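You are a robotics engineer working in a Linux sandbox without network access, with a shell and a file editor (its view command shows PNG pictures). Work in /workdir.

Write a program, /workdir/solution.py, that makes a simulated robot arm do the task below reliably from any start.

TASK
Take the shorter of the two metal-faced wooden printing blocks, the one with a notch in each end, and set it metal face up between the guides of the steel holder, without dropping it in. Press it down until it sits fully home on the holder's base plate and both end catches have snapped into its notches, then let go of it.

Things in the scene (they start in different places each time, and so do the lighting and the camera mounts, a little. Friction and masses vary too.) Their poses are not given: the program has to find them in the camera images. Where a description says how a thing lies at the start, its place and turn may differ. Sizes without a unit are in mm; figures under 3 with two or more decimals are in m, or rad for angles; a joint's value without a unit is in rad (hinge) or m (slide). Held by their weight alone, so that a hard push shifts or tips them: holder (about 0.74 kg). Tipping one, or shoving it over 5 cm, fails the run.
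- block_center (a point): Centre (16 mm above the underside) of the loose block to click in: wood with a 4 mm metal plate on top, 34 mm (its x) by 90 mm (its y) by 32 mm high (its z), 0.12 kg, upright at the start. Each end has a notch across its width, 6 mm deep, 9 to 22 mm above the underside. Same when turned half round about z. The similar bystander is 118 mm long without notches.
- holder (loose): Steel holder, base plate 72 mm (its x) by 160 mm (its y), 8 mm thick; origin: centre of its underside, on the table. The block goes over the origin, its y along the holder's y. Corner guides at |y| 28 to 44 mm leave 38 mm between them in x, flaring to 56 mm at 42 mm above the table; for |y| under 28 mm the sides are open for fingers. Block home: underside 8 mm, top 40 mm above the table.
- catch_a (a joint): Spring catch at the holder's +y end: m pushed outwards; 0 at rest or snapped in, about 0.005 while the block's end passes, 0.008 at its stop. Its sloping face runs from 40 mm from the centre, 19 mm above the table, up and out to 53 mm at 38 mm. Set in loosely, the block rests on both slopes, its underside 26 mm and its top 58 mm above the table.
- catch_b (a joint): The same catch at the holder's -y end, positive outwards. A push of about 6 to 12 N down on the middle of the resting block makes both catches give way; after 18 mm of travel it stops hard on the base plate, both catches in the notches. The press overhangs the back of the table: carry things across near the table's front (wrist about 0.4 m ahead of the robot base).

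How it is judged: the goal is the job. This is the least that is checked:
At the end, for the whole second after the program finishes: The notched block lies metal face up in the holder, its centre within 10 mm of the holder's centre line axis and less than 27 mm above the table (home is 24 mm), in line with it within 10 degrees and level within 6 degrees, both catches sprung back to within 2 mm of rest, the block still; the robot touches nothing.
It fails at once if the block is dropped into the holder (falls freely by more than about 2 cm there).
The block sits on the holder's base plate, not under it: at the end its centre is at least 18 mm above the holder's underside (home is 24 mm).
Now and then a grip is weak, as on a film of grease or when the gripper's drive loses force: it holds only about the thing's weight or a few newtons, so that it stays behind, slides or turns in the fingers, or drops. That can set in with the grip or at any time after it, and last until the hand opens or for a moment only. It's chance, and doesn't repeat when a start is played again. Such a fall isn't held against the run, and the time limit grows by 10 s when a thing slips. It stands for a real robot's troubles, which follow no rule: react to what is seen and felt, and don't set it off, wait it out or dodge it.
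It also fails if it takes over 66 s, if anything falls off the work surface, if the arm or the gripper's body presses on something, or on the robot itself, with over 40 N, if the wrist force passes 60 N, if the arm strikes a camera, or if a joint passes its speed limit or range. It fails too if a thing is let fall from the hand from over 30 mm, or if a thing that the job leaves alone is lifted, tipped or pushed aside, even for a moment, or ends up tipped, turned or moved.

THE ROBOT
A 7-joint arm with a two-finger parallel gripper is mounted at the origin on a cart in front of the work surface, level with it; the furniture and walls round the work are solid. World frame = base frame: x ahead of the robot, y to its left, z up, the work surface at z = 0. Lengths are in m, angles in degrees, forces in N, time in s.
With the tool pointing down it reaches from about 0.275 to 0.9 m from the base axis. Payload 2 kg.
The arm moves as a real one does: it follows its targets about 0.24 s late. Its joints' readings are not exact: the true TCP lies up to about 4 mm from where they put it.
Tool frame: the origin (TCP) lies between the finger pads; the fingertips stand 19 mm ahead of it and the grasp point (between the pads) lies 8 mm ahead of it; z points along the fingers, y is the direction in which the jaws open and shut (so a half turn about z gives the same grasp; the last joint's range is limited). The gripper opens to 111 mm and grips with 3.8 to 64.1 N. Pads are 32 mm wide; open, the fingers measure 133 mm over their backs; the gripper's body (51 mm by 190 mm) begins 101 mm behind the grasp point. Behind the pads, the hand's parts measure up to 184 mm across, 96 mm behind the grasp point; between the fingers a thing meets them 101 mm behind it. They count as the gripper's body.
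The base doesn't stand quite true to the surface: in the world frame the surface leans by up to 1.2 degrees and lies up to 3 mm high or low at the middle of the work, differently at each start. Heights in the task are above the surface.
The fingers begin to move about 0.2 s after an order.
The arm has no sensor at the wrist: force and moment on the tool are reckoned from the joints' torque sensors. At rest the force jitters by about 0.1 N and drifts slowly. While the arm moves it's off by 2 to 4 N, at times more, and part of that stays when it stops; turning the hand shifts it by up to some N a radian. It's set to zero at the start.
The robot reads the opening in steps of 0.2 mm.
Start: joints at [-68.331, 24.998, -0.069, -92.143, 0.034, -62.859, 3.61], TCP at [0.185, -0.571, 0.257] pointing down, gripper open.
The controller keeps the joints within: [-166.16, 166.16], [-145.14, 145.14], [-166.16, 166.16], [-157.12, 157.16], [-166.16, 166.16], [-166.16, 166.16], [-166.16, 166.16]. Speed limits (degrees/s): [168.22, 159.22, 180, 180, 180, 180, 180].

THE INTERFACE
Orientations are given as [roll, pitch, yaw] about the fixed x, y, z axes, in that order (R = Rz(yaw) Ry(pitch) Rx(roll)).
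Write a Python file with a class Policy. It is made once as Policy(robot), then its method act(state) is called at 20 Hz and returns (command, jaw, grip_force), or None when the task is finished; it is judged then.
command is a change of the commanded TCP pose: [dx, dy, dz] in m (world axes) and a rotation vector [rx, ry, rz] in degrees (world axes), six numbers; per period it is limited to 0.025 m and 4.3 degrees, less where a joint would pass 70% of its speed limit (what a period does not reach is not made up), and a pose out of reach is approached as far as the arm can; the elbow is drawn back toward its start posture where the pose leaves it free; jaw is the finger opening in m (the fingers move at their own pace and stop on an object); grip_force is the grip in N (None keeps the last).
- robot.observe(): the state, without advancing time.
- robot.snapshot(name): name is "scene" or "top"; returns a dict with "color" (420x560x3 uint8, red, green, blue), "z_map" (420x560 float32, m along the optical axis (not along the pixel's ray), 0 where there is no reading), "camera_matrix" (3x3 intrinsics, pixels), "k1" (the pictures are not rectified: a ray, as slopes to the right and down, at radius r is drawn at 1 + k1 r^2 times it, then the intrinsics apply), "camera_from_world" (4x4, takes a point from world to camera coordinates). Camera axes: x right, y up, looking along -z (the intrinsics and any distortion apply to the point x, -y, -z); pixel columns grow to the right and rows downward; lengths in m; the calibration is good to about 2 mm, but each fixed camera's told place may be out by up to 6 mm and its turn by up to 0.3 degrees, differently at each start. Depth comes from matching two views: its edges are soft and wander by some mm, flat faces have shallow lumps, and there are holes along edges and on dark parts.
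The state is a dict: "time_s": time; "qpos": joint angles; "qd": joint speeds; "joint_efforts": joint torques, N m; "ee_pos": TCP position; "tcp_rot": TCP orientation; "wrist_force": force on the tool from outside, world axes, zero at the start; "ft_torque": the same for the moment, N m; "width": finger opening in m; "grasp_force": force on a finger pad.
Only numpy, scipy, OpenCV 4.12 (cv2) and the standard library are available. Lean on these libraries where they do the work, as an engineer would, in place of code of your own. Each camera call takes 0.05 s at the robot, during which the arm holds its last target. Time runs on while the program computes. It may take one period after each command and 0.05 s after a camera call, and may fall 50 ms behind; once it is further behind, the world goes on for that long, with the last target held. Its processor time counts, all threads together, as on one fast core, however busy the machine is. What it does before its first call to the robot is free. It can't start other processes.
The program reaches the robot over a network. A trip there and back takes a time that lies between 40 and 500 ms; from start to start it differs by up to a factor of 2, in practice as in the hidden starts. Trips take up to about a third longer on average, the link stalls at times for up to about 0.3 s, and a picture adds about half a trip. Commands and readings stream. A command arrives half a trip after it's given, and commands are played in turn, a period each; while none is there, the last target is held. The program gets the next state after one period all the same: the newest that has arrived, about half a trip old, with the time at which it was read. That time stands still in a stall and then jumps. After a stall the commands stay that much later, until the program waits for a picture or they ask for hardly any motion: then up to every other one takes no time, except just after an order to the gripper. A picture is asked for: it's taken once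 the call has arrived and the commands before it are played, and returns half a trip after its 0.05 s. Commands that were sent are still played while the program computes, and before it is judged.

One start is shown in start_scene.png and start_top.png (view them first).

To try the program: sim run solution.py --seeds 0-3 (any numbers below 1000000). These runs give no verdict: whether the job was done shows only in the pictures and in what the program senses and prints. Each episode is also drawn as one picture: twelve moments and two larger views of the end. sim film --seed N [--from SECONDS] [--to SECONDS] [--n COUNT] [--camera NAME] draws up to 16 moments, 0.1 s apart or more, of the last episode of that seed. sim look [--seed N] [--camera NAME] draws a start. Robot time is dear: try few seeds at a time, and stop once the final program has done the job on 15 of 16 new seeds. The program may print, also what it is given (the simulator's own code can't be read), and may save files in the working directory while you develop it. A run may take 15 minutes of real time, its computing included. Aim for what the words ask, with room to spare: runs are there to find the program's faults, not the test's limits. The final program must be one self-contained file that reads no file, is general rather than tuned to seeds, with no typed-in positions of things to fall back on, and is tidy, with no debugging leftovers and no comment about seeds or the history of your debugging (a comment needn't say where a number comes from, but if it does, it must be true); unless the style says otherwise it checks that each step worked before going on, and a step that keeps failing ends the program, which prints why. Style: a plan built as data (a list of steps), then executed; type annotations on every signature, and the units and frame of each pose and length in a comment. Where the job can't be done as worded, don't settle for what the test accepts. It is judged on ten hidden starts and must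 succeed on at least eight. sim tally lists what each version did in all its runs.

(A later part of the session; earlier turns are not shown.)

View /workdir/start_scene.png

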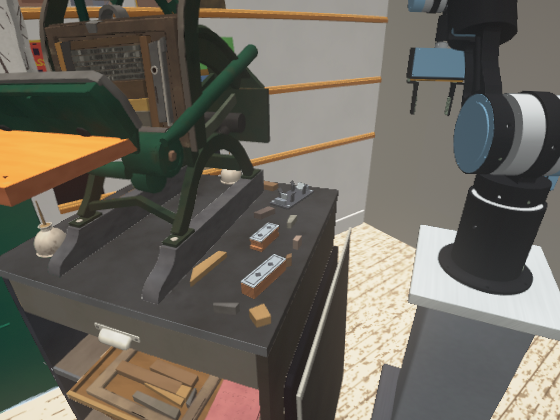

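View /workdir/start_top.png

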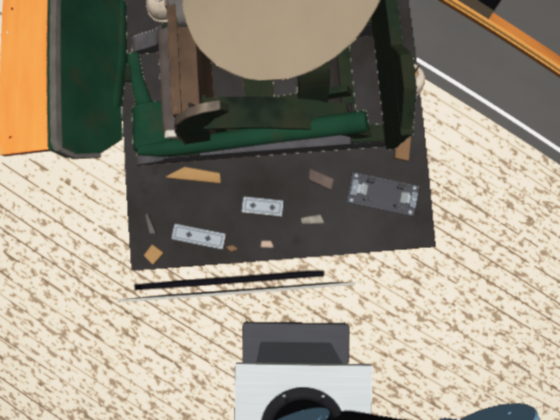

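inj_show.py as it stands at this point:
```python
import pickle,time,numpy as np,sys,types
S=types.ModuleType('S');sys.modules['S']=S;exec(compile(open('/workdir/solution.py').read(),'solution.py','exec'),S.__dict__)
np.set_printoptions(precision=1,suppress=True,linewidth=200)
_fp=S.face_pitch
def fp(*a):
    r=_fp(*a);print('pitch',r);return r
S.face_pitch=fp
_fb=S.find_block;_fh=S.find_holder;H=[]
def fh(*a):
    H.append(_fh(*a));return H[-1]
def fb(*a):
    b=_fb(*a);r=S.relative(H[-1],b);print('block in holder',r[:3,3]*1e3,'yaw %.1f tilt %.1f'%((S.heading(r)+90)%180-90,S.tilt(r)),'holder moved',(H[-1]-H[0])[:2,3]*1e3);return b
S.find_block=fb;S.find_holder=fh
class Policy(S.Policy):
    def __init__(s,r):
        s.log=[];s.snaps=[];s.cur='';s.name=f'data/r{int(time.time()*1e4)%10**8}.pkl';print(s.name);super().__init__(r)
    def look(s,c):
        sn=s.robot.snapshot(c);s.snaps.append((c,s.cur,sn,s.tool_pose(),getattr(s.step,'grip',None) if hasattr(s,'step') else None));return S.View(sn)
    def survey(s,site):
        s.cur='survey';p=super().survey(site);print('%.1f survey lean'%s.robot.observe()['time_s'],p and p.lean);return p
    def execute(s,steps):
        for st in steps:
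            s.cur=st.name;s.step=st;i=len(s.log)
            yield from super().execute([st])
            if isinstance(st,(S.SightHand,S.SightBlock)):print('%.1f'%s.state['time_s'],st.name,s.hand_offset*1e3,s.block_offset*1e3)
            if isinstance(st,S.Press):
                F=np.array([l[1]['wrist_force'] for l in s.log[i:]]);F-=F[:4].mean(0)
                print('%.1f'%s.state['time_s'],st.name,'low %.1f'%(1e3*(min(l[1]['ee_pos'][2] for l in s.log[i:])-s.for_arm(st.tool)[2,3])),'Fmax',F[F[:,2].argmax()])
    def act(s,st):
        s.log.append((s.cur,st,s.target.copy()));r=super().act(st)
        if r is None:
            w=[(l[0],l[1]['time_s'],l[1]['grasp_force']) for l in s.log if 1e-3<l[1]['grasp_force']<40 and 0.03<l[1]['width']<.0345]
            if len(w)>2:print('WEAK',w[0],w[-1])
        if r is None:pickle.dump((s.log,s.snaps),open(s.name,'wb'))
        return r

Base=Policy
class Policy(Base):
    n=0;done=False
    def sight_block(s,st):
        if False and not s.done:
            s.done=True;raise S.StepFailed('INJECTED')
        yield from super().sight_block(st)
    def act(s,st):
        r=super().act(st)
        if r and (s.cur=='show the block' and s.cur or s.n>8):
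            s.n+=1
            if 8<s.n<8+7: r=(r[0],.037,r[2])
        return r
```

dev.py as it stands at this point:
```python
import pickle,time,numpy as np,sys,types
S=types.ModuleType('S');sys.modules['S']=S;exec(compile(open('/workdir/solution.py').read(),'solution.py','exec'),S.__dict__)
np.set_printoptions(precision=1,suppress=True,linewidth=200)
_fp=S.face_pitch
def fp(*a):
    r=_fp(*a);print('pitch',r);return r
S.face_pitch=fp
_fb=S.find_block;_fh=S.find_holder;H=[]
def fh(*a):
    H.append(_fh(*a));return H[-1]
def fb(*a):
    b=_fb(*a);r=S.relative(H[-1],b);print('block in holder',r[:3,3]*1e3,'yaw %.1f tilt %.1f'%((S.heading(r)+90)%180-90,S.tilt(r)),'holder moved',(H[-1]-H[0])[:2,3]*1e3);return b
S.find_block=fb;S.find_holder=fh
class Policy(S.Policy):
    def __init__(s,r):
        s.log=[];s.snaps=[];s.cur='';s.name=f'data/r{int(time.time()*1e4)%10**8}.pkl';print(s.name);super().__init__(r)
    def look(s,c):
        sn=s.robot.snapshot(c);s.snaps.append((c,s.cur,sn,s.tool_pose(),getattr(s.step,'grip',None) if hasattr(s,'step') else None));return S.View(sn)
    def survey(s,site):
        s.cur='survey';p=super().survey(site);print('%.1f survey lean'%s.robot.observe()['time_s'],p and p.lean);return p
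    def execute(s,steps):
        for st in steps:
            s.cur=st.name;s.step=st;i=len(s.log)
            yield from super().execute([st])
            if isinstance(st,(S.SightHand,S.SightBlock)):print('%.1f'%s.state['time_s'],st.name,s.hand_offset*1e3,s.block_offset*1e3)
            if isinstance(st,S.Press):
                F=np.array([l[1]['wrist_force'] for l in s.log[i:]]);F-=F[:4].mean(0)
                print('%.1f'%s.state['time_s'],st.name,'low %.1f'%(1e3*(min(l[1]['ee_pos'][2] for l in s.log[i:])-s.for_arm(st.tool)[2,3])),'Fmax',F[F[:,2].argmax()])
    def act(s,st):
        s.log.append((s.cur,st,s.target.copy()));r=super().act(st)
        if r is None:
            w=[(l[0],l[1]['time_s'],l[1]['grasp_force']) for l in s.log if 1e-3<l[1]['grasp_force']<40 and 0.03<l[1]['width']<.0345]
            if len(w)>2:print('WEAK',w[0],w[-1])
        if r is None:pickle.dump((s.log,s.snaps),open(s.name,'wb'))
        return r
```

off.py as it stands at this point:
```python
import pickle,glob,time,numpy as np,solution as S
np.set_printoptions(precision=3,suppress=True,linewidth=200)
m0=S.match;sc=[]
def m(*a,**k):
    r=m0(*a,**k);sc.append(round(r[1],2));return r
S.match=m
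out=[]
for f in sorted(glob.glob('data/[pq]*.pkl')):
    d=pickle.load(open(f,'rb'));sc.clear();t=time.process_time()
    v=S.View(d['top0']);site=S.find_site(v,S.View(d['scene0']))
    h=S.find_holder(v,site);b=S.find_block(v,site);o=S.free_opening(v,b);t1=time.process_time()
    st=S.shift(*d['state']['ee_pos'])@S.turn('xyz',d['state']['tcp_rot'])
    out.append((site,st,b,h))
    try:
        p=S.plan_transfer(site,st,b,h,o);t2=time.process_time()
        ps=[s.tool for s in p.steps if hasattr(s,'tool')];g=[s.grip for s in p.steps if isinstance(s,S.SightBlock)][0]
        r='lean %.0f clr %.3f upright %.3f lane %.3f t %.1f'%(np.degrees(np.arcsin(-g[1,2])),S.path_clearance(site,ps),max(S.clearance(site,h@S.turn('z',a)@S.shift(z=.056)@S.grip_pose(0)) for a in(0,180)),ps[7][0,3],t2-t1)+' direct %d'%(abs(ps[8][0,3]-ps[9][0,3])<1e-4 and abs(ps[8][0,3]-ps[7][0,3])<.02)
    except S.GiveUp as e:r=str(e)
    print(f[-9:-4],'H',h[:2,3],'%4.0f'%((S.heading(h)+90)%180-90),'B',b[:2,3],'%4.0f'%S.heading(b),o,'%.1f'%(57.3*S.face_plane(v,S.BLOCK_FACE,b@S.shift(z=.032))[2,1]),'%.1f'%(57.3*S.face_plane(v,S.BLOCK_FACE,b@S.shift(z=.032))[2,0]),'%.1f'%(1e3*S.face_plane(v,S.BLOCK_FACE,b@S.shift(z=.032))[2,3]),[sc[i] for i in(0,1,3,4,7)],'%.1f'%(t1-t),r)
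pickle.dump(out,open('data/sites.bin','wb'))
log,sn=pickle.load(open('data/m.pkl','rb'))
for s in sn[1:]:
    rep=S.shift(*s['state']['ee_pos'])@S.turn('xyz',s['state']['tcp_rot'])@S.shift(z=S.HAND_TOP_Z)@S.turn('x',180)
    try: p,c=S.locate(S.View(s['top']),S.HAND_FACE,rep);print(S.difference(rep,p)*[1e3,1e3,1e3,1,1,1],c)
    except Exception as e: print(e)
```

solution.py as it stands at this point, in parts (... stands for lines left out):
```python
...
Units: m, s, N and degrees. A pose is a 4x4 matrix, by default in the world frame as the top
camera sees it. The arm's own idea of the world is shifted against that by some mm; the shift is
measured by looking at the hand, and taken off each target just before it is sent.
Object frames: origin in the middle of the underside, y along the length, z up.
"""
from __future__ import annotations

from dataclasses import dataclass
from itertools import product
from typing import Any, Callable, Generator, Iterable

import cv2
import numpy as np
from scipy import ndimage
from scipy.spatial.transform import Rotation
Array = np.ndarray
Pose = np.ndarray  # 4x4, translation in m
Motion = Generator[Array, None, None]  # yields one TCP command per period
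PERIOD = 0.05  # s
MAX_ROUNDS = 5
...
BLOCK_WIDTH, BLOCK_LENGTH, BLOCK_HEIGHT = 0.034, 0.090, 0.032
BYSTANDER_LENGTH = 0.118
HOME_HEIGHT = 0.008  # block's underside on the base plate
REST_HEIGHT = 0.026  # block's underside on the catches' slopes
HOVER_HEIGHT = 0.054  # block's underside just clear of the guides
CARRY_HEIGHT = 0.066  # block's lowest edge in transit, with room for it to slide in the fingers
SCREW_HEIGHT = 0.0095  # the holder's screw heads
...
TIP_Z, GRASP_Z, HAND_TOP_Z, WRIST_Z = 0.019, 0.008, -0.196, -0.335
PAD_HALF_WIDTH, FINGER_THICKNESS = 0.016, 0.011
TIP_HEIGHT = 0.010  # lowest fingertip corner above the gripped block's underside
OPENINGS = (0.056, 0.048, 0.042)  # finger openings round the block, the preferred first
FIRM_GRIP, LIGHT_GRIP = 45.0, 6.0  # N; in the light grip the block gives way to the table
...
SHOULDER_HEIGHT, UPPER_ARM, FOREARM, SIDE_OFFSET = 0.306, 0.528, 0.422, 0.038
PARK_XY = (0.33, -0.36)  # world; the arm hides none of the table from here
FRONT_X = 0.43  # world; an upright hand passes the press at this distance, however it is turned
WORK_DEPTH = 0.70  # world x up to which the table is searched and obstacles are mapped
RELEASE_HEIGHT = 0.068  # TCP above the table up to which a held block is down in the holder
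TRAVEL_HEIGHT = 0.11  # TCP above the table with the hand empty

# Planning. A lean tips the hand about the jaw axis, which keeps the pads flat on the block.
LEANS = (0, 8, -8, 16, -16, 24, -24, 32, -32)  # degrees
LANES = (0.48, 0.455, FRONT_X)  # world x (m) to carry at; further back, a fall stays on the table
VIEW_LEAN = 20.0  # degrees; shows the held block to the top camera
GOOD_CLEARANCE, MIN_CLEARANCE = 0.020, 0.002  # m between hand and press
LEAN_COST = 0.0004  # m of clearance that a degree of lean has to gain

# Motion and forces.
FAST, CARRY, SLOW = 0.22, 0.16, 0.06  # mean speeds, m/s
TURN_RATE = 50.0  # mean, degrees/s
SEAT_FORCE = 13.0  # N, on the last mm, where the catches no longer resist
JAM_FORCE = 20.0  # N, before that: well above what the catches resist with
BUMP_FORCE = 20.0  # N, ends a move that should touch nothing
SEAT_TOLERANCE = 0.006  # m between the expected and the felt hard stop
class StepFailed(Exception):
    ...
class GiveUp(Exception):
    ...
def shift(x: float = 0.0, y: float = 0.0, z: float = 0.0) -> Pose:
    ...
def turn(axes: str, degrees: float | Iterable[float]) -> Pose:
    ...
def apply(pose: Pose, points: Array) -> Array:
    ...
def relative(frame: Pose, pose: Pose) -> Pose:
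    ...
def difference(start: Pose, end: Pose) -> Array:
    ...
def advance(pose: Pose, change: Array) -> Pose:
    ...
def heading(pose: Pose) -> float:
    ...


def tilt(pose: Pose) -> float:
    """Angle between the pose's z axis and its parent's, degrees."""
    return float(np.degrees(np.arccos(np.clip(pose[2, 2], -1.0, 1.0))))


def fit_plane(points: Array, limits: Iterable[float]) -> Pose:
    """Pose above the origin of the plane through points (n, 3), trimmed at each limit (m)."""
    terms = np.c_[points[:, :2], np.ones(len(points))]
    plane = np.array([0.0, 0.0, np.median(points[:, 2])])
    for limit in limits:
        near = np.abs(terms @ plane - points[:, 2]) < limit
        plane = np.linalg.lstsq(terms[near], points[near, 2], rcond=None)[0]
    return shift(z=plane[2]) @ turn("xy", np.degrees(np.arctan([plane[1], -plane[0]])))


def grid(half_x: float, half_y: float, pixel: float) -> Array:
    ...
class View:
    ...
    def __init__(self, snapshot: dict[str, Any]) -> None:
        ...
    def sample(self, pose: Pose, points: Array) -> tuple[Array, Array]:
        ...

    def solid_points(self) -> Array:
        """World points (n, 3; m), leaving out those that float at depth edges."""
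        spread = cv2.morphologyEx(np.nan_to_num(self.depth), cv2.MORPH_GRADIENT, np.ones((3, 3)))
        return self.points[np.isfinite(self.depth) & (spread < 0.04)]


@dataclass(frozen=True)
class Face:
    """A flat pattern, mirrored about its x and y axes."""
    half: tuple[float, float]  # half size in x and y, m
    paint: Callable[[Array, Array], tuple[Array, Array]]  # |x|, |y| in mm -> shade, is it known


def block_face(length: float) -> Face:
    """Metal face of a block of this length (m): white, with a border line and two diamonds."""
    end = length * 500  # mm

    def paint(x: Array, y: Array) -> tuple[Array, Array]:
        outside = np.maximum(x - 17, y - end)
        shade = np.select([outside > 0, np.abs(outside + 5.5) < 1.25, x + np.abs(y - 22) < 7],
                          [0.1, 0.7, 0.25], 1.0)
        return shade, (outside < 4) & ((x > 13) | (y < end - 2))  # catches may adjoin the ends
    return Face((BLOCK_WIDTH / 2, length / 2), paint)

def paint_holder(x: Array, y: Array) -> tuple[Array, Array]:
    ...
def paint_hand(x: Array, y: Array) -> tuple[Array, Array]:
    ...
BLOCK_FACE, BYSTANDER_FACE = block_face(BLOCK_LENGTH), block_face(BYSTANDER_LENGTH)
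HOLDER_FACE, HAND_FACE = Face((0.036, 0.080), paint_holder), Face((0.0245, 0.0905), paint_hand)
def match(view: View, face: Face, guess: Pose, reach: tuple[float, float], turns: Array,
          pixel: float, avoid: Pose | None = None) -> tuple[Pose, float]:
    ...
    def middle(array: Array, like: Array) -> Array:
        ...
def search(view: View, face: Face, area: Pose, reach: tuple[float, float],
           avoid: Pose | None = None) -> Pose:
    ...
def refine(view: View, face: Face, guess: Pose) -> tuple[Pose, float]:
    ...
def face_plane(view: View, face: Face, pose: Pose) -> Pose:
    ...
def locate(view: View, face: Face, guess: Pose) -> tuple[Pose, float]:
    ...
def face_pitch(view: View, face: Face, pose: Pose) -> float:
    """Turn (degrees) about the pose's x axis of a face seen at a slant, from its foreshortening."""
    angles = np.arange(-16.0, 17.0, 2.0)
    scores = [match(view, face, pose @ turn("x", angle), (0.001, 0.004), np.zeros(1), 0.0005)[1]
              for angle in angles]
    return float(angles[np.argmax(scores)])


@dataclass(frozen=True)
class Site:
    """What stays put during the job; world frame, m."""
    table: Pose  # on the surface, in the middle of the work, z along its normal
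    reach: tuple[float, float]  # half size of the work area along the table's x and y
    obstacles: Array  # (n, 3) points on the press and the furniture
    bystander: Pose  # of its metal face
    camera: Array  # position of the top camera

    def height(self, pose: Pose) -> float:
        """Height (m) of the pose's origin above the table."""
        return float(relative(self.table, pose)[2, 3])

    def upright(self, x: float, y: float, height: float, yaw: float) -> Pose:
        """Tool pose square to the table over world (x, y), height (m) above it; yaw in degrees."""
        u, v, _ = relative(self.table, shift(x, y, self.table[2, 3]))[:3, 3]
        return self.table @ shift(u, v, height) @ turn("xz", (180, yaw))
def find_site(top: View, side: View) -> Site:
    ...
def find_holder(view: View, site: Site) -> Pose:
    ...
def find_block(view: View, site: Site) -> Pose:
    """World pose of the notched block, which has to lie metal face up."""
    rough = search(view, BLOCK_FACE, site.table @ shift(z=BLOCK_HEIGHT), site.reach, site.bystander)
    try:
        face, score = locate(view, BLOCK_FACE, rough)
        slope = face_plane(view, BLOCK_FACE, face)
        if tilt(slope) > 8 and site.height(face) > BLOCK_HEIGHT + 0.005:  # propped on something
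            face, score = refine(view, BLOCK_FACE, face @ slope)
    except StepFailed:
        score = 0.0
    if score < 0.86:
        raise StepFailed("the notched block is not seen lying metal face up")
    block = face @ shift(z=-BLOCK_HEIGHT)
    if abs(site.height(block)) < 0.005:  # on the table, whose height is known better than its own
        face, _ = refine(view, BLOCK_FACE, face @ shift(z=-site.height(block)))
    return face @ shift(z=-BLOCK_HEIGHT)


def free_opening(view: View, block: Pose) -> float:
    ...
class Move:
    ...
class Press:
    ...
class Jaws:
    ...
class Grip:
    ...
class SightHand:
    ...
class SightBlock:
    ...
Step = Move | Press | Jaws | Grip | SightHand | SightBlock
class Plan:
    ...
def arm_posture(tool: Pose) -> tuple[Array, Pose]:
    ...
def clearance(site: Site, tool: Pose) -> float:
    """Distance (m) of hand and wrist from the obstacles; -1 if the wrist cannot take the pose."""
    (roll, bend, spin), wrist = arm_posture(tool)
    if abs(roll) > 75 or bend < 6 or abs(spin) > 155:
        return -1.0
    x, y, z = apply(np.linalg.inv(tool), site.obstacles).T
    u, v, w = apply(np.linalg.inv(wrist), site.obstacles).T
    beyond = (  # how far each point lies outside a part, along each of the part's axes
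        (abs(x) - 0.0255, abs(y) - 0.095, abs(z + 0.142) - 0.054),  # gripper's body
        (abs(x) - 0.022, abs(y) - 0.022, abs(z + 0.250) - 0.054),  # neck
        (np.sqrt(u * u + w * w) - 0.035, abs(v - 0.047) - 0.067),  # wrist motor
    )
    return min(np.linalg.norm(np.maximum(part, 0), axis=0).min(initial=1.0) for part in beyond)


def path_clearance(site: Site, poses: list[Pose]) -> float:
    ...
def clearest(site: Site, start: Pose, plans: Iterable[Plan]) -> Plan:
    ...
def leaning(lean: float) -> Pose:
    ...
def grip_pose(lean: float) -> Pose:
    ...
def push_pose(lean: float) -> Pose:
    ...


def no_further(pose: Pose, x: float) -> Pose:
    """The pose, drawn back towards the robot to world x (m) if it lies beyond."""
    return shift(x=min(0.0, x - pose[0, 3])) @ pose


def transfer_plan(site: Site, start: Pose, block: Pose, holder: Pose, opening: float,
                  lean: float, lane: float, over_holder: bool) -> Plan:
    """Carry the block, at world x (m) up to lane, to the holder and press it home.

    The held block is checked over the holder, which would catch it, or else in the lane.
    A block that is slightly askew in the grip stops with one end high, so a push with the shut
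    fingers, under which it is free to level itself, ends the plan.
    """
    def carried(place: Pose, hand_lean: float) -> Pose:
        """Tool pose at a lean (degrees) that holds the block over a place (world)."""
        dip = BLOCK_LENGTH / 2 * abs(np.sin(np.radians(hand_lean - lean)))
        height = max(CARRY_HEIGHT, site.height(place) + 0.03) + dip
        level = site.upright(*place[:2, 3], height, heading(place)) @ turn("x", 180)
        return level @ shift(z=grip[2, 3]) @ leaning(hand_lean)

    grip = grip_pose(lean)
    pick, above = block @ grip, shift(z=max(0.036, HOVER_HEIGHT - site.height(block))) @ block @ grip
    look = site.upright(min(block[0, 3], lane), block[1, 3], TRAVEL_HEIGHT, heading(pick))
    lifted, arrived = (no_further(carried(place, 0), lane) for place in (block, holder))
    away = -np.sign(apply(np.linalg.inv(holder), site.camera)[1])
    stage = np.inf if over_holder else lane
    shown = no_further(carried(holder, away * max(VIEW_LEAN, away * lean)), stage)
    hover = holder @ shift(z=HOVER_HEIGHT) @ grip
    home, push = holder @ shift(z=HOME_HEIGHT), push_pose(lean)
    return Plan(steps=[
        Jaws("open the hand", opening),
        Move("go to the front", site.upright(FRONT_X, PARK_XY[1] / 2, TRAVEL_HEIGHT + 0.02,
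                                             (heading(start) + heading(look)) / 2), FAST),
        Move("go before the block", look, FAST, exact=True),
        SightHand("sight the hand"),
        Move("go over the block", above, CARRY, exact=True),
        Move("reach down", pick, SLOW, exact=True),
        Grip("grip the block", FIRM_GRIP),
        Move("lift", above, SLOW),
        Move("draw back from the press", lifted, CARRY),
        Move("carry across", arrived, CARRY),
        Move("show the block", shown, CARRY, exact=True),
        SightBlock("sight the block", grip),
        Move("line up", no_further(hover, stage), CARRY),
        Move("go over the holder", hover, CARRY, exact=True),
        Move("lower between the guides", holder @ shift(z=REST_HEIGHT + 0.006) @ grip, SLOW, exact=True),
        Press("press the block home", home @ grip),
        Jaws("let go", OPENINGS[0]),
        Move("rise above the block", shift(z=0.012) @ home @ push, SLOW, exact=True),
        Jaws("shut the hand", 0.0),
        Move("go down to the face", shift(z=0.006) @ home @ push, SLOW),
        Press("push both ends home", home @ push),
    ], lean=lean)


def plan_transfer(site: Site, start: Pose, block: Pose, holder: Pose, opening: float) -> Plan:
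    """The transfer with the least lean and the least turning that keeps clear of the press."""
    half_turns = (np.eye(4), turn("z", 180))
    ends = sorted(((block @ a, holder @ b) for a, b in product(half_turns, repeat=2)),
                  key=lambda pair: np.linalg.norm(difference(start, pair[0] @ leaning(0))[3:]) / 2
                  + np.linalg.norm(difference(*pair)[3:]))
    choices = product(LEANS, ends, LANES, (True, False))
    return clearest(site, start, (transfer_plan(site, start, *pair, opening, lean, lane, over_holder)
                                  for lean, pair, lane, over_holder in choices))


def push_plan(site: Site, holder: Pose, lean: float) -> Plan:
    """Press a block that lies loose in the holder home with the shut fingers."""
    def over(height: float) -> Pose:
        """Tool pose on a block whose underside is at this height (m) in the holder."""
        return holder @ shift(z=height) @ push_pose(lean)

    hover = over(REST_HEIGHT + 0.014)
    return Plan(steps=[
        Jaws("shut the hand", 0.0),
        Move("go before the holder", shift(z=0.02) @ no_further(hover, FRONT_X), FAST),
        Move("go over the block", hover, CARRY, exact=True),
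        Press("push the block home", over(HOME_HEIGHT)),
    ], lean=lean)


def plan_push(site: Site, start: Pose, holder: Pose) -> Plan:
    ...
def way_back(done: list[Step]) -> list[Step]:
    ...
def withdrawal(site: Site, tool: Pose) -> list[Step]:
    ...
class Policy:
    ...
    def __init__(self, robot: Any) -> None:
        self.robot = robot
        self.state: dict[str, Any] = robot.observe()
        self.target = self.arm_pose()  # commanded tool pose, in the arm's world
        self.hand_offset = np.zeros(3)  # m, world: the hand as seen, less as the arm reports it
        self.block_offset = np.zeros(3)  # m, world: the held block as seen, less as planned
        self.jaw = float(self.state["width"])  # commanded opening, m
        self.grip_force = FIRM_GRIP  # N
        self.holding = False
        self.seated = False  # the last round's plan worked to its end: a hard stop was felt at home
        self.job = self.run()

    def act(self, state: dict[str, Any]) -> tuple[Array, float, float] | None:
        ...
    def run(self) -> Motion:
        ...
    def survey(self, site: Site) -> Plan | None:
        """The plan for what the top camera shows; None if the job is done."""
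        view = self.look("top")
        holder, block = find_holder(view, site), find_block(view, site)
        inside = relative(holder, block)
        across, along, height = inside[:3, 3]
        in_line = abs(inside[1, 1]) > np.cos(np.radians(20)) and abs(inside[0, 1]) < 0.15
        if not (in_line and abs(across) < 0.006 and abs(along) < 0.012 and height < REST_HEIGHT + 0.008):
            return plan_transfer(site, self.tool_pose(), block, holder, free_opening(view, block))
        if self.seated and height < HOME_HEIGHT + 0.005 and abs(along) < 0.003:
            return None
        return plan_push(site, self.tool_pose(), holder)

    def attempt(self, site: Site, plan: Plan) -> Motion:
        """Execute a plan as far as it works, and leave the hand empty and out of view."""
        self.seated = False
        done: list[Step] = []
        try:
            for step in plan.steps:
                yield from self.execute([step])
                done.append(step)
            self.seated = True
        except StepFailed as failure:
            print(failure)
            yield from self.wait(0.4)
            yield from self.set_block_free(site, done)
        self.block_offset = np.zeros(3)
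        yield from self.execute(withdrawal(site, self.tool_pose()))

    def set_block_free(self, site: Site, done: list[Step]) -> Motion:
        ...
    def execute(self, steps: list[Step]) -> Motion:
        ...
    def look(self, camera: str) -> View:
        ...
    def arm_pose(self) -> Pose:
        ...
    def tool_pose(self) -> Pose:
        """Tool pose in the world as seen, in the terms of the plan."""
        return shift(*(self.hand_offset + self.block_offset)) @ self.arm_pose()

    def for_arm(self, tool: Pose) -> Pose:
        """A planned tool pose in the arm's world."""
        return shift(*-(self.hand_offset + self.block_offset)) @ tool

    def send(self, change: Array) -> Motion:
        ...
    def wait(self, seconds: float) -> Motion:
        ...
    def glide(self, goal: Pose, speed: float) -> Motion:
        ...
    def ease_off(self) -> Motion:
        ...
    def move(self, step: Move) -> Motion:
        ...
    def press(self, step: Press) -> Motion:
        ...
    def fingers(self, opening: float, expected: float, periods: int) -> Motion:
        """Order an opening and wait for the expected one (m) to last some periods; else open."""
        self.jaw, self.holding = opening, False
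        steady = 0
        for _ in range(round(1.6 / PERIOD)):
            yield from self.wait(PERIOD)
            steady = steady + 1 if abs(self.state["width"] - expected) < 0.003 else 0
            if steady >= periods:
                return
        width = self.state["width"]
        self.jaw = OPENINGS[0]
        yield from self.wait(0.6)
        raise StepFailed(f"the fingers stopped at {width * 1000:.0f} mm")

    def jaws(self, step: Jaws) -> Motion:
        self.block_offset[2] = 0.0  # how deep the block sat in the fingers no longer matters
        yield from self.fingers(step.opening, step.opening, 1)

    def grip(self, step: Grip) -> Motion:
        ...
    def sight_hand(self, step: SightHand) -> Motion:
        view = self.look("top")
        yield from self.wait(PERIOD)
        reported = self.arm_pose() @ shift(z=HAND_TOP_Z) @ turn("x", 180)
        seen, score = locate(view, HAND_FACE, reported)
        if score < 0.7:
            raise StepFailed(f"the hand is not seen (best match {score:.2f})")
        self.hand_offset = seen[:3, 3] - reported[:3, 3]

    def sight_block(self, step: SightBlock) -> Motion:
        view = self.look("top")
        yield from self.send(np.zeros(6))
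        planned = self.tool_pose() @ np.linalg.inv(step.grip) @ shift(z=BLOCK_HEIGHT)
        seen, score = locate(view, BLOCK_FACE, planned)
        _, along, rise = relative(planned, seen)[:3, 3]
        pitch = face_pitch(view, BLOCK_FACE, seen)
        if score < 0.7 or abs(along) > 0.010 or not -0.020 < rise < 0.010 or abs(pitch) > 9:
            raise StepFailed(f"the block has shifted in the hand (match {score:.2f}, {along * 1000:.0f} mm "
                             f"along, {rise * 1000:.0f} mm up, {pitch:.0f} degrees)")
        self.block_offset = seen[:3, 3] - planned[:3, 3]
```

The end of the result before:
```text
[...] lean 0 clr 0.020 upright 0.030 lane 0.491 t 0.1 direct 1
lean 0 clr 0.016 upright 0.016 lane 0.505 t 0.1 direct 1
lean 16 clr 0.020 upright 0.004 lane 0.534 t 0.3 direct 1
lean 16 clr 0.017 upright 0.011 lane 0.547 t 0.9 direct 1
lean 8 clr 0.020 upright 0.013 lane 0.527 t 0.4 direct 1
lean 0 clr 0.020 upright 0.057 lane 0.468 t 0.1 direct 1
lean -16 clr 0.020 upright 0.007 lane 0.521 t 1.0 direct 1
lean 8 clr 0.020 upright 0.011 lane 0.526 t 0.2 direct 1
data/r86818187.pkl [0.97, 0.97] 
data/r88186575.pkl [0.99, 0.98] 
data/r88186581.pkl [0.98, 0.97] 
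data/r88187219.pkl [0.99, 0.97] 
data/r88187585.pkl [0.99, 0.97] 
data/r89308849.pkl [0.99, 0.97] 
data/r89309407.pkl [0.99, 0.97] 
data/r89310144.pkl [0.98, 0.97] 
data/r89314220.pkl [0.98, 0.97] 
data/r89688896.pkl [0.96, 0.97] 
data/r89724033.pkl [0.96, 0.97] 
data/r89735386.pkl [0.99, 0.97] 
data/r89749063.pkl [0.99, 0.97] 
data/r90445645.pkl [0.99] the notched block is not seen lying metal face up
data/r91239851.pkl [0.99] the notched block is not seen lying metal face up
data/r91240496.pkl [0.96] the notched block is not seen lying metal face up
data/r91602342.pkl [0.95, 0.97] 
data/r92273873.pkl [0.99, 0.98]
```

```bash
cd /workdir; cat > mc.py <<'E'
import pickle,numpy as np,solution as S,time
from multiprocessing import Pool
np.set_printoptions(precision=3,suppress=True,linewidth=200)
o=pickle.load(open('data/sites.bin','rb'))
def one(k):
    r=np.random.default_rng(k);site,st,b,h=o[k%28]
    if k>=28:
        f=lambda x,y,a:site.upright(x,y,0,a)@S.turn('x',180)
        h=f(r.uniform(.465,.57),r.uniform(-.2,-.125),r.uniform(-24,22));b=f(r.uniform(.435,.53),r.uniform(-.02,.26),r.uniform(0,180))
    t=time.process_time()
    try:
        p=S.plan_transfer(site,st,b,h,.056);t=time.process_time()-t
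        ss=[s for s in p.steps if hasattr(s,'tool')];c=S.path_clearance(site,[s.tool for s in ss])
        w=min(ss,key=lambda s:S.clearance(site,s.tool)).name;l=p.lean
    except S.GiveUp:c,w,l=-1,'',0;t=time.process_time()-t
    return c,k,h[:2,3],round((S.heading(h)+90)%180-90),b[:2,3],round(S.heading(b)%180),l,w,round(t,1)
R=Pool(4).map(one,range(228));R.sort(key=lambda r:r[0])
for r in R[:30]:print('%.3f'%r[0],*r[1:])
print('max t',max(r[-1] for r in R))
E
export OMP_NUM_THREADS=1 OPENBLAS_NUM_THREADS=1; python3 mc.py
```

```text
-1.000 55 [ 0.552 -0.135] -14 [0.457 0.118] 136 0  0.5
-1.000 74 [ 0.559 -0.161] 7 [0.499 0.138] 94 0  0.6
-1.000 95 [ 0.522 -0.131] -14 [0.471 0.095] 86 0  1.2
-1.000 96 [ 0.542 -0.145] 1 [0.482 0.129] 123 0  1.1
-1.000 98 [ 0.564 -0.136] -21 [0.463 0.004] 63 0  0.9
-1.000 128 [ 0.534 -0.165] -4 [0.473 0.002] 106 0  1.0
-1.000 140 [ 0.535 -0.153] 9 [0.456 0.149] 101 0  1.2
-1.000 141 [ 0.542 -0.125] -24 [0.452 0.131] 108 0  0.7
-1.000 180 [ 0.525 -0.15 ] 1 [0.455 0.03 ] 95 0  1.1
-1.000 183 [ 0.565 -0.132] 8 [0.443 0.196] 134 0  0.4
-1.000 191 [ 0.567 -0.14 ] -19 [0.473 0.146] 124 0  0.9
-1.000 201 [ 0.569 -0.16 ] -2 [0.491 0.172] 94 0  0.7
-1.000 210 [ 0.541 -0.149] -5 [ 0.494 -0.016] 102 0  0.9
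-1.000 213 [ 0.533 -0.147] -5 [0.473 0.091] 150 0  1.5
0.002 179 [ 0.561 -0.129] 20 [0.447 0.186] 26 8 press the block home 0.5
0.003 222 [ 0.505 -0.147] 9 [0.517 0.231] 14 32 go over the block 2.0
0.003 121 [ 0.531 -0.178] 14 [0.49  0.146] 143 16 rise above the block 1.0
0.003 181 [ 0.548 -0.156] -3 [0.492 0.228] 98 -16 rise above the block 0.8
0.003 197 [ 0.563 -0.141] 13 [0.489 0.07 ] 159 16 go over the holder 0.7
0.003 151 [ 0.517 -0.173] 9 [0.501 0.112] 86 0 rise above the block 1.0
0.004 145 [ 0.528 -0.18 ] 16 [0.455 0.227] 123 16 rise above the block 1.1
0.004 218 [ 0.568 -0.155] 13 [0.496 0.025] 47 16 rise above the block 0.7
0.005 224 [ 0.522 -0.181] 4 [0.445 0.202] 114 0 line up 0.9
0.005 166 [ 0.54  -0.187] 8 [0.457 0.244] 121 16 reach down 1.0
0.005 68 [ 0.516 -0.136] 7 [0.495 0.253] 125 0 rise above the block 1.0
0.005 104 [ 0.553 -0.148] -14 [0.447 0.085] 136 16 rise above the block 0.7
0.006 19 [ 0.522 -0.142] -20 [0.517 0.041] 100 -8 rise above the block 0.7
0.006 99 [ 0.518 -0.158] 0 [0.527 0.152] 102 0 rise above the block 0.5
0.007 138 [ 0.525 -0.141] 2 [0.524 0.222] 107 -16 rise above the block 1.0
0.007 100 [ 0.553 -0.155] -11 [0.439 0.253] 107 16 rise above the block 0.6
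max t 2.0
```

```bash
cd /workdir; python3 - <<'E'
s=open('solution.py').read()
def rep(a,b):
    global s
    assert s.count(a)==1,a
    s=s.replace(a,b)
rep('''    if abs(roll) > 75 or bend < 6 or abs(spin) > 155:
        return -1.0
''','''    if bend < 20:  # joints 5 and 7 nearly in line: they share the turn, and the elbow swivels
        roll, spin = 0.0, (roll + spin + 180) % 360 - 180
    if abs(roll) > 75 or abs(spin) > 155 or np.hypot(*wrist[:2, 3]) < MIN_REACH:
        return -1.0
''')
rep("PARK_XY =","MIN_REACH = 0.275  # of the wrist, from the base axis\nPARK_XY =")
rep("    home, push = holder @ shift(z=HOME_HEIGHT), push_pose(lean)\n","    home, push = holder @ shift(z=HOME_HEIGHT), shift(z=BLOCK_HEIGHT - TIP_HEIGHT) @ grip\n")
rep("LEANS = (0, 8, -8, 16, -16, 24, -24, 32, -32)","LEANS = (0, 8, -8, 16, -16, 22, -22, 28, -28, 34, -34)")
open('solution.py','w').write(s)
E
export OMP_NUM_THREADS=1 OPENBLAS_NUM_THREADS=1; python3 mc.py
```

```text
-1.000 183 [ 0.565 -0.132] 8 [0.443 0.196] 134 0  0.5
0.002 179 [ 0.561 -0.129] 20 [0.447 0.186] 26 8 press the block home 0.9
0.007 158 [ 0.567 -0.142] 3 [0.491 0.188] 177 22 press the block home 1.7
0.007 218 [ 0.568 -0.155] 13 [0.496 0.025] 47 16 press the block home 1.3
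0.009 222 [ 0.505 -0.147] 9 [0.517 0.231] 14 34 go over the block 3.2
0.009 38 [ 0.516 -0.181] 9 [0.495 0.241] 7 8 go over the block 2.9
0.009 197 [ 0.563 -0.141] 13 [0.489 0.07 ] 159 8 go over the holder 0.7
0.010 76 [ 0.55  -0.126] 7 [0.503 0.002] 56 8 go over the holder 0.6
0.011 50 [ 0.548 -0.137] 1 [0.527 0.046] 116 -16 rise above the block 1.0
0.012 28 [ 0.554 -0.134] 11 [ 0.438 -0.006] 59 8 press the block home 0.5
0.012 82 [ 0.57  -0.136] -14 [0.528 0.094] 169 34 go over the block 2.2
0.012 174 [ 0.562 -0.138] 18 [0.474 0.012] 97 8 press the block home 0.6
0.013 96 [ 0.542 -0.145] 1 [0.482 0.129] 123 -22 go over the holder 1.7
0.013 165 [ 0.514 -0.157] 11 [0.525 0.22 ] 21 34 go over the block 2.4
0.013 190 [ 0.521 -0.194] 22 [0.497 0.145] 160 0 lower between the guides 0.4
0.013 81 [ 0.511 -0.184] 18 [0.493 0.104] 91 0 line up 0.6
0.013 216 [ 0.562 -0.145] -8 [0.492 0.168] 174 22 reach down 2.6
0.014 46 [ 0.56  -0.194] -11 [0.494 0.241] 15 0 go over the block 0.6
0.014 226 [ 0.536 -0.147] 20 [0.514 0.151] 19 -8 go over the block 1.9
0.014 103 [ 0.498 -0.183] -16 [0.517 0.22 ] 19 34 go over the block 2.5
0.014 153 [ 0.563 -0.159] -19 [0.516 0.087] 171 8 line up 0.5
0.015 88 [ 0.487 -0.147] 8 [0.5   0.165] 22 0 go over the block 0.9
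0.015 170 [ 0.548 -0.128] 16 [0.527 0.032] 175 8 go over the block 0.4
0.015 138 [ 0.525 -0.141] 2 [0.524 0.222] 107 -16 go over the holder 0.4
0.016 186 [ 0.522 -0.152] 16 [0.504 0.151] 172 -8 go over the holder 0.8
0.016 21 [ 0.505 -0.178] 7 [0.47  0.014] 129 0 line up 0.3
0.016 73 [ 0.517 -0.177] -12 [0.529 0.042] 6 0 rise above the block 0.4
0.017 51 [ 0.564 -0.177] -12 [0.456 0.2  ] 39 8 press the block home 0.4
0.017 48 [ 0.506 -0.155] 0 [0.501 0.163] 155 0 rise above the block 0.1
0.017 61 [ 0.504 -0.142] 7 [0.502 0.101] 180 0 rise above the block 0.1
max t 3.2
```

```bash
cd /workdir; python3 - <<'E'
d=open('dev.py').read()
open('inj_lean.py','w').write(d+'''
S.LEANS=(22,-22)
_pt=S.plan_transfer
def pt(*a):
    p=_pt(*a);print([(s.name[:9],S.arm_posture(s.tool)[0].round()) for s in p.steps if s.name in('reach down','press the block home')]);return p
S.plan_transfer=pt
''')
open('inj_show.py','w').write(d+'''
Base=Policy
class Policy(Base):
    n=0
    def act(s,st):
        r=super().act(st)
        if r and (s.cur=='sight the block' or s.n):
            s.n+=1
            if s.n<9: r=(r[0]*0,.037,r[2]) if False else (r[0],.037,r[2])
        return r
''')
E
sim run inj_lean.py --seeds 100,107,16; sim run inj_show.py --seeds 104,106
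```

```text
seed 100: ran (33.9 s, 3.08 s of it while the program computed)
  peaks (forces smoothed over 0.04 s; joint_speed as a share of its limit): {'wrist_N': 17.6, 'joint_speed': 0.45}
  printed:
    data/r96278500.pkl
    block in holder [ 113.9 -168.1   -0. ] yaw 88.6 tilt 0.0 holder moved [0. 0.]
    [('reach dow', array([-117.,   15.,  153.])), ('press the', array([  34.,   41., -127.]))]
    2.5 survey lean -22
    7.5 sight the hand [-3.3 -8.   0.5] [0. 0. 0.]
    pitch 0.0
    16.3 sight the block [-3.3 -8.   0.5] [0.6 2.1 0.9]
    23.6 press the block home low -0.7 Fmax [-3.   2.  16.3]
    28.3 push both ends home low -0.0 Fmax [-1.8 -2.4 14.8]
    block in holder [-0.4  1.4  6.5] yaw -0.4 tilt 0.0 holder moved [0.4 1. ]
    32.6 survey lean None
    done: the block is home in the holder
seed 107: ran (35.05 s, 2.54 s of it while the program computed)
  peaks (forces smoothed over 0.04 s; joint_speed as a share of its limit): {'wrist_N': 18.93, 'joint_speed': 0.46}
  printed:
    data/r96276070.pkl
    block in holder [ 41.4 331.2  -0. ] yaw -89.3 tilt 0.0 holder moved [0. 0.]
    [('reach dow', array([-140.,   12.,  159.])), ('press the', array([  23.,   48., -144.]))]
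    2.0 survey lean -22
    7.8 sight the hand [-5.3 -3.4 -0.4] [0. 0. 0.]
    the grip is weak (24 N): gripping again
    pitch -2.0
    17.7 sight the block [-5.3 -3.4 -0.4] [-0.5  3.8  3.1]
    24.2 press the block home low 0.9 Fmax [-2.4  0.7 14.8]
    29.5 push both ends home low -1.3 Fmax [-0.4 -2.1 16.5]
    block in holder [-0.7 -0.1  7.2] yaw -0.4 tilt 0.0 holder moved [-0.6  2.5]
    33.7 survey lean None
    done: the block is home in the holder
    WEAK ('grip the block', 11.2833, 25.931308194994926) ('grip the block', 11.6333, 24.088085889816284)
seed 16: ran (35.3 s, 2.27 s of it while the program computed)
  peaks (forces smoothed over 0.04 s; joint_speed as a share of its limit): {'wrist_N': 19.91, 'joint_speed': 0.48}
  printed:
    data/r96276063.pkl
    block in holder [  68.1 -337.6    0. ] yaw 74.0 tilt 0.0 holder moved [0. 0.]
    [('reach dow', array([-66.,  23., -50.])), ('press the', array([-39.,  37., -45.]))]
    1.7 survey lean 22
    7.9 sight the hand [-6.4 -4.8 -1. ] [0. 0. 0.]
    pitch -2.0
    17.4 sight the block [-6.4 -4.8 -1. ] [0.1 1.6 2.2]
    25.1 press the block home low 1.5 Fmax [-4.7  4.6 17.8]
    29.8 push both ends home low 0.5 Fmax [-2.8  4.  14.6]
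    block in holder [-0.2 -0.4  9.8] yaw -0.3 tilt 0.0 holder moved [-2.5 -4.1]
    34.0 survey lean None
    done: the block is home in the holder
seed 16 drawn, picture: /workdir/pics/film_51_16.png
seed 100 drawn, picture: /workdir/pics/film_51_100.png
seed 107 drawn, picture: /workdir/pics/film_51_107.png
3 run
seed 104: ran (49.63 s, 4.46 s of it while the program computed)
  peaks (forces smoothed over 0.04 s; joint_speed as a share of its limit): {'wrist_N': 1.97, 'joint_speed': 0.27}
  printed:
    data/r96731356.pkl
    block in holder [  43.4 -243.6   -0. ] yaw 35.4 tilt 0.0 holder moved [0. 0.]
    1.6 survey lean 0
    6.9 sight the hand [-7.1  0.5 -1.8] [0. 0. 0.]
    pitch 0.0
    15.1 sight the block [-7.1  0.5 -1.8] [-0.8  3.1  0.4]
    'go over the holder' failed: the block slipped out of the fingers
    block in holder [  3.9 -14.1  23.4] yaw 1.8 tilt 20.3 holder moved [-0.3  0.1]
    20.3 survey lean 0
    'sight the hand' failed: the hand is not seen (best match -1.00)
    block in holder [  4.  -13.8  22.5] yaw 1.8 tilt 20.4 holder moved [-0.3 -0.1]
    28.0 survey lean 0
    'sight the hand' failed: the hand is not seen (best match -1.00)
    block in holder [  3.6 -15.3  23.5] yaw 1.8 tilt 22.4 holder moved [-0.2 -0.1]
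    35.0 survey lean 0
    'sight the hand' failed: the hand is not seen (best match -1.00)
    block in holder [  2.9 -14.3  23.8] yaw 1.0 tilt 20.9 holder moved [-0.1  0.1]
    42.1 survey lean 0
    'sight the hand' failed: the hand is not seen (best match -1.00)
    stopped: the block is not seen home after 5 rounds
seed 106: ran (52.28 s, 4.94 s of it while the program computed)
  peaks (forces smoothed over 0.04 s; joint_speed as a share of its limit): {'wrist_N': 1.49, 'joint_speed': 0.26}
  printed:
    data/r96729740.pkl
    block in holder [-52.5 201.9  -0. ] yaw 20.4 tilt 0.0 holder moved [0. 0.]
    2.1 survey lean 0
    7.9 sight the hand [-2.7 -4.9 -3. ] [0. 0. 0.]
    pitch 2.0
    15.7 sight the block [-2.7 -4.9 -3. ] [0.1 2.7 0.7]
    'go over the holder' failed: the block slipped out of the fingers
    block in holder [-7.1 12.3 23.3] yaw 4.2 tilt 22.3 holder moved [0.  0.3]
    21.7 survey lean 8
    'sight the hand' failed: there is no surface where the face should be
    block in holder [-3.4 12.2 22.9] yaw 1.5 tilt 19.4 holder moved [0.  0.3]
    29.7 survey lean 0
    'sight the hand' failed: the hand is not seen (best match -1.00)
    block in holder [-1.4 12.8 22.4] yaw 0.8 tilt 20.2 holder moved [0.  0.3]
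    36.9 survey lean 0
    'sight the hand' failed: the hand is not seen (best match -1.00)
    block in holder [-2.1 13.2 23.4] yaw 0.8 tilt 20.7 holder moved [0.  0.3]
    44.5 survey lean 0
    'sight the hand' failed: the hand is not seen (best match -1.00)
    stopped: the block is not seen home after 5 rounds
seed 104 drawn, picture: /workdir/pics/film_53_104.png
seed 106 drawn, picture: /workdir/pics/film_53_106.png
2 run
```

```bash
cd /workdir; python3 - <<'E'
s=open('solution.py').read()
def rep(a,b):
    global s
    assert s.count(a)==1,a
    s=s.replace(a,b)
def between(a,b,new):
    global s
    i=s.index(a);j=s.index(b,i) if b else len(s)
    s=s[:i]+new+s[j:]
between("        slope = face_plane(view, BLOCK_FACE, face)\n","    except StepFailed:\n        score",'''        normal = face_plane(view, BLOCK_FACE, face)[:3, 2]
        slope = np.degrees(np.arcsin([-normal[1], normal[0]]))  # about the block's x and y
        slope[np.abs(slope) < (6, 14)] = 0  # what lumps in the depth can feign
        if slope.any() and site.height(face) > BLOCK_HEIGHT + 0.005:  # propped on something
            face, score = refine(view, BLOCK_FACE, face @ turn("xy", slope))
''')
between("def tilt(","def fit_plane","")
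rep('''@dataclass(frozen=True)
class Plan:''','''@dataclass(frozen=True)
class Transfer:
    """What a transfer has to do; poses in the world frame."""
    start: Pose  # of the tool
    block: Pose
    holder: Pose
    opening: float  # of the fingers round the block, m
    sight: bool  # whether the hand is to be sighted on the way


@dataclass(frozen=True)
class Plan:''')
rep('''def transfer_plan(site: Site, start: Pose, block: Pose, holder: Pose, opening: float,
                  lean: float, lane: float, over_holder: bool) -> Plan:''','''def transfer_plan(site: Site, job: Transfer, lean: float, lane: float, over_holder: bool) -> Plan:''')
between("    grip = grip_pose(lean)\n","    lifted, arrived",'''    block, holder, grip = job.block, job.holder, grip_pose(lean)
    pick = block @ grip
    above = shift(z=max(0.036, HOVER_HEIGHT - site.height(block))) @ pick
    y = np.clip(block[1, 3], *(site.camera[1] + SIGHT_RANGE)) if job.sight else block[1, 3]
    before = site.upright(min(block[0, 3], lane), y, TRAVEL_HEIGHT, heading(pick))
    front = site.upright(FRONT_X, PARK_XY[1] / 2, TRAVEL_HEIGHT + 0.02,
                         (heading(job.start) + heading(before)) / 2)
''')
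between('        Jaws("open the hand"','        Move("go over the block", above','''        Jaws("open the hand", job.opening),
        Move("go to the front", front, FAST),
        Move("go before the block", before, FAST, exact=job.sight),
        *([SightHand("sight the hand")] if job.sight else []),
''')
between("def plan_transfer","def push_plan",'''def plan_transfer(site: Site, job: Transfer) -> Plan:
    """The transfer with the least lean and the least turning that keeps clear of the press."""
    def turning(way: Transfer) -> float:
        """Degrees, with those of the empty hand counting half."""
        return (np.linalg.norm(difference(way.start, way.block @ leaning(0))[3:]) / 2
                + np.linalg.norm(difference(way.block, way.holder)[3:]))

    ways = sorted((replace(job, block=job.block @ turn("z", a), holder=job.holder @ turn("z", b))
                   for a, b in product((0, 180), repeat=2)), key=turning)
    choices = product(LEANS, ways, LANES, (True, False))
    return clearest(site, job.start, (transfer_plan(site, way, lean, lane, over_holder)
                                      for lean, way, lane, over_holder in choices))


''')
rep("import dataclass\n","import dataclass, replace\n")
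rep("VIEW_LEAN = 20.0","SIGHT_RANGE = np.array([-0.05, 0.15])  # y (m) from the top camera at which it sees the hand's top\nVIEW_LEAN = 20.0")
between("        self.hand_offset = np.zeros(3)","        self.jaw =",'''        self.offset = np.zeros(3)  # m, world: the hand as seen, less as the arm reports it
        self.block_rise = 0.0  # m: height of the held block as seen, less as planned
        self.sighted = False  # the offset has been measured
''')
between("        in_line =","        if self.seated and",'''        in_line = abs(inside[0, 1]) < np.sin(np.radians(8))
        if not (in_line and abs(across) < 0.006 and abs(along) < 0.007 and height < REST_HEIGHT + 0.008):
            sight = not self.sighted or block[1, 3] > site.camera[1] + SIGHT_RANGE[0]
            job = Transfer(self.tool_pose(), block, holder, free_opening(view, block), sight)
            return plan_transfer(site, job)
''')
rep("        self.block_offset = np.zeros(3)\n        yield from self.execute(withdrawal","        self.block_rise = 0.0\n        yield from self.execute(withdrawal")
rep("            self.block_offset = np.zeros(3)\n","            self.block_rise = 0.0\n")
rep("        self.block_offset[2] = 0.0  # how deep the block sat in the fingers no longer matters\n","        self.block_rise = 0.0\n")
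rep("shift(*(self.hand_offset + self.block_offset)) @ self.arm_pose()","shift(*self.offset) @ shift(z=self.block_rise) @ self.arm_pose()")
rep("shift(*-(self.hand_offset + self.block_offset)) @ tool","shift(*-self.offset) @ shift(z=-self.block_rise) @ tool")
rep("        self.hand_offset = seen[:3, 3] - reported[:3, 3]\n","        self.offset, self.sighted = seen[:3, 3] - reported[:3, 3], True\n")
rep("        self.block_offset = seen[:3, 3] - planned[:3, 3]\n","        self.offset[:2] += seen[:2, 3] - planned[:2, 3]\n        self.block_rise = seen[2, 3] - planned[2, 3]\n")
open('solution.py','w').write(s)
d=open('dev.py').read()
d=d.replace("s.hand_offset*1e3,s.block_offset*1e3","s.offset*1e3,round(s.block_rise*1e3,1)").replace("S.tilt(r)","np.degrees(np.arccos(min(1,r[2,2])))")
open('dev.py','w').write(d)
for n in('show','carry','back'):
    t=open(f'inj_{n}.py').read();open(f'inj_{n}.py','w').write(d+'\n'+t[t.index('Base=Policy'):])
for f in('mc.py','off.py'):
    t=open(f).read().replace("S.plan_transfer(site,st,b,h,.056)","S.plan_transfer(site,S.Transfer(st,b,h,.056,True))").replace("S.plan_transfer(site,st,b,h,o)","S.plan_transfer(site,S.Transfer(st,b,h,o,True))");open(f,'w').write(t)
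E
sim run inj_show.py --seeds 104,106,3; sim run inj_carry.py --seeds 103
```

```text
seed 104: ran (47.59 s, 2.83 s of it while the program computed)
  peaks (forces smoothed over 0.04 s; joint_speed as a share of its limit): {'wrist_N': 21.4, 'joint_speed': 0.3}
  printed:
    data/r97802650.pkl
    block in holder [  43.6 -243.5    0. ] yaw 35.4 tilt 0.0 holder moved [0. 0.]
    1.4 survey lean 0
    6.6 sight the hand [-7.1  0.5 -1.6] 0.0
    pitch 8.0
    15.1 sight the block [-7.7  3.7 -1.6] 0.2
    'go over the holder' failed: the block slipped out of the fingers
    block in holder [  0.9 -13.8  22.6] yaw -1.0 tilt 20.0 holder moved [ 0.1 -0.2]
    20.2 survey lean 0
    pitch 6.0
    29.7 sight the block [-7.1  4.5 -1.6] 0.5
    37.2 press the block home low 1.6 Fmax [-2.   1.4 15.6]
    41.7 push both ends home low 0.8 Fmax [-1.6  0.7 14.9]
    block in holder [-0.1 -0.8  8.7] yaw -0.2 tilt 0.0 holder moved [-1.1 -2.5]
    46.3 survey lean None
    done: the block is home in the holder
seed 106: ran (36.2 s, 3.52 s of it while the program computed)
  peaks (forces smoothed over 0.04 s; joint_speed as a share of its limit): {'wrist_N': 22.35, 'joint_speed': 0.26}
  printed:
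    data/r97804020.pkl
    block in holder [-52.5 201.7   0. ] yaw 20.4 tilt 0.0 holder moved [0. 0.]
    1.7 survey lean 0
    7.4 sight the hand [-2.7 -4.8 -2.5] 0.0
    pitch 2.0
    15.4 sight the block [-2.6 -2.4 -2.5] 0.3
    'go over the holder' failed: the block slipped out of the fingers
    block in holder [ 0.8  0.7 16.9] yaw 0.1 tilt 10.7 holder moved [-0.  -0.3]
    21.5 survey lean 0
    30.1 push the block home low 1.9 Fmax [-0.4  3.8 17. ]
    block in holder [ 0.7 -1.3  7.9] yaw -0.2 tilt 0.0 holder moved [0. 0.]
    34.8 survey lean None
    done: the block is home in the holder
seed 3: ran (49.73 s, 3.41 s of it while the program computed)
  peaks (forces smoothed over 0.04 s; joint_speed as a share of its limit): {'wrist_N': 24.27, 'joint_speed': 0.35}
  printed:
    data/r97802731.pkl
    block in holder [ 89.1 257.6   0. ] yaw 37.6 tilt 0.0 holder moved [0. 0.]
    1.8 survey lean 8
    7.8 sight the hand [-2.  -4.2  3.6] 0.0
    pitch -2.0
    17.1 sight the block [-1.5 -2.1  3.6] 2.6
    'line up' failed: the block slipped out of the fingers
    block in holder [ 2. 14. 21.] yaw -0.4 tilt 20.1 holder moved [-0. -0.]
    22.6 survey lean 0
    pitch -2.0
    32.0 sight the block [-2.  -0.6  3.6] 2.2
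    39.8 press the block home low 1.8 Fmax [-2.   2.2 16.2]
    44.3 push both ends home low 1.0 Fmax [-2.2  3.  17. ]
    block in holder [-0.1 -0.5  7.4] yaw -0.4 tilt 0.0 holder moved [-0.6 -0.8]
    48.4 survey lean None
    done: the block is home in the holder
seed 3 drawn, picture: /workdir/pics/film_56_3.png
seed 104 drawn, picture: /workdir/pics/film_56_104.png
seed 106 drawn, picture: /workdir/pics/film_56_106.png
3 run
seed 103: ran (23.34 s, 3.92 s of it while the program computed)
  peaks (forces smoothed over 0.04 s; joint_speed as a share of its limit): {'wrist_N': 2.08, 'joint_speed': 0.25}
  printed:
    data/r98369322.pkl
    block in holder [ 33.7 202.2  -0. ] yaw -6.9 tilt 0.0 holder moved [0. 0.]
    2.0 survey lean 0
    7.7 sight the hand [-2.2  8.8 -0.1] 0.0
    'show the block' failed: the block slipped out of the fingers
    survey failed: the notched block is not seen lying metal face up
    survey failed: the notched block is not seen lying metal face up
    survey failed: the notched block is not seen lying metal face up
    survey failed: the notched block is not seen lying metal face up
    stopped: the block is not seen home after 5 rounds
seed 103 drawn, picture: /workdir/pics/film_57_103.png
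1 run
```

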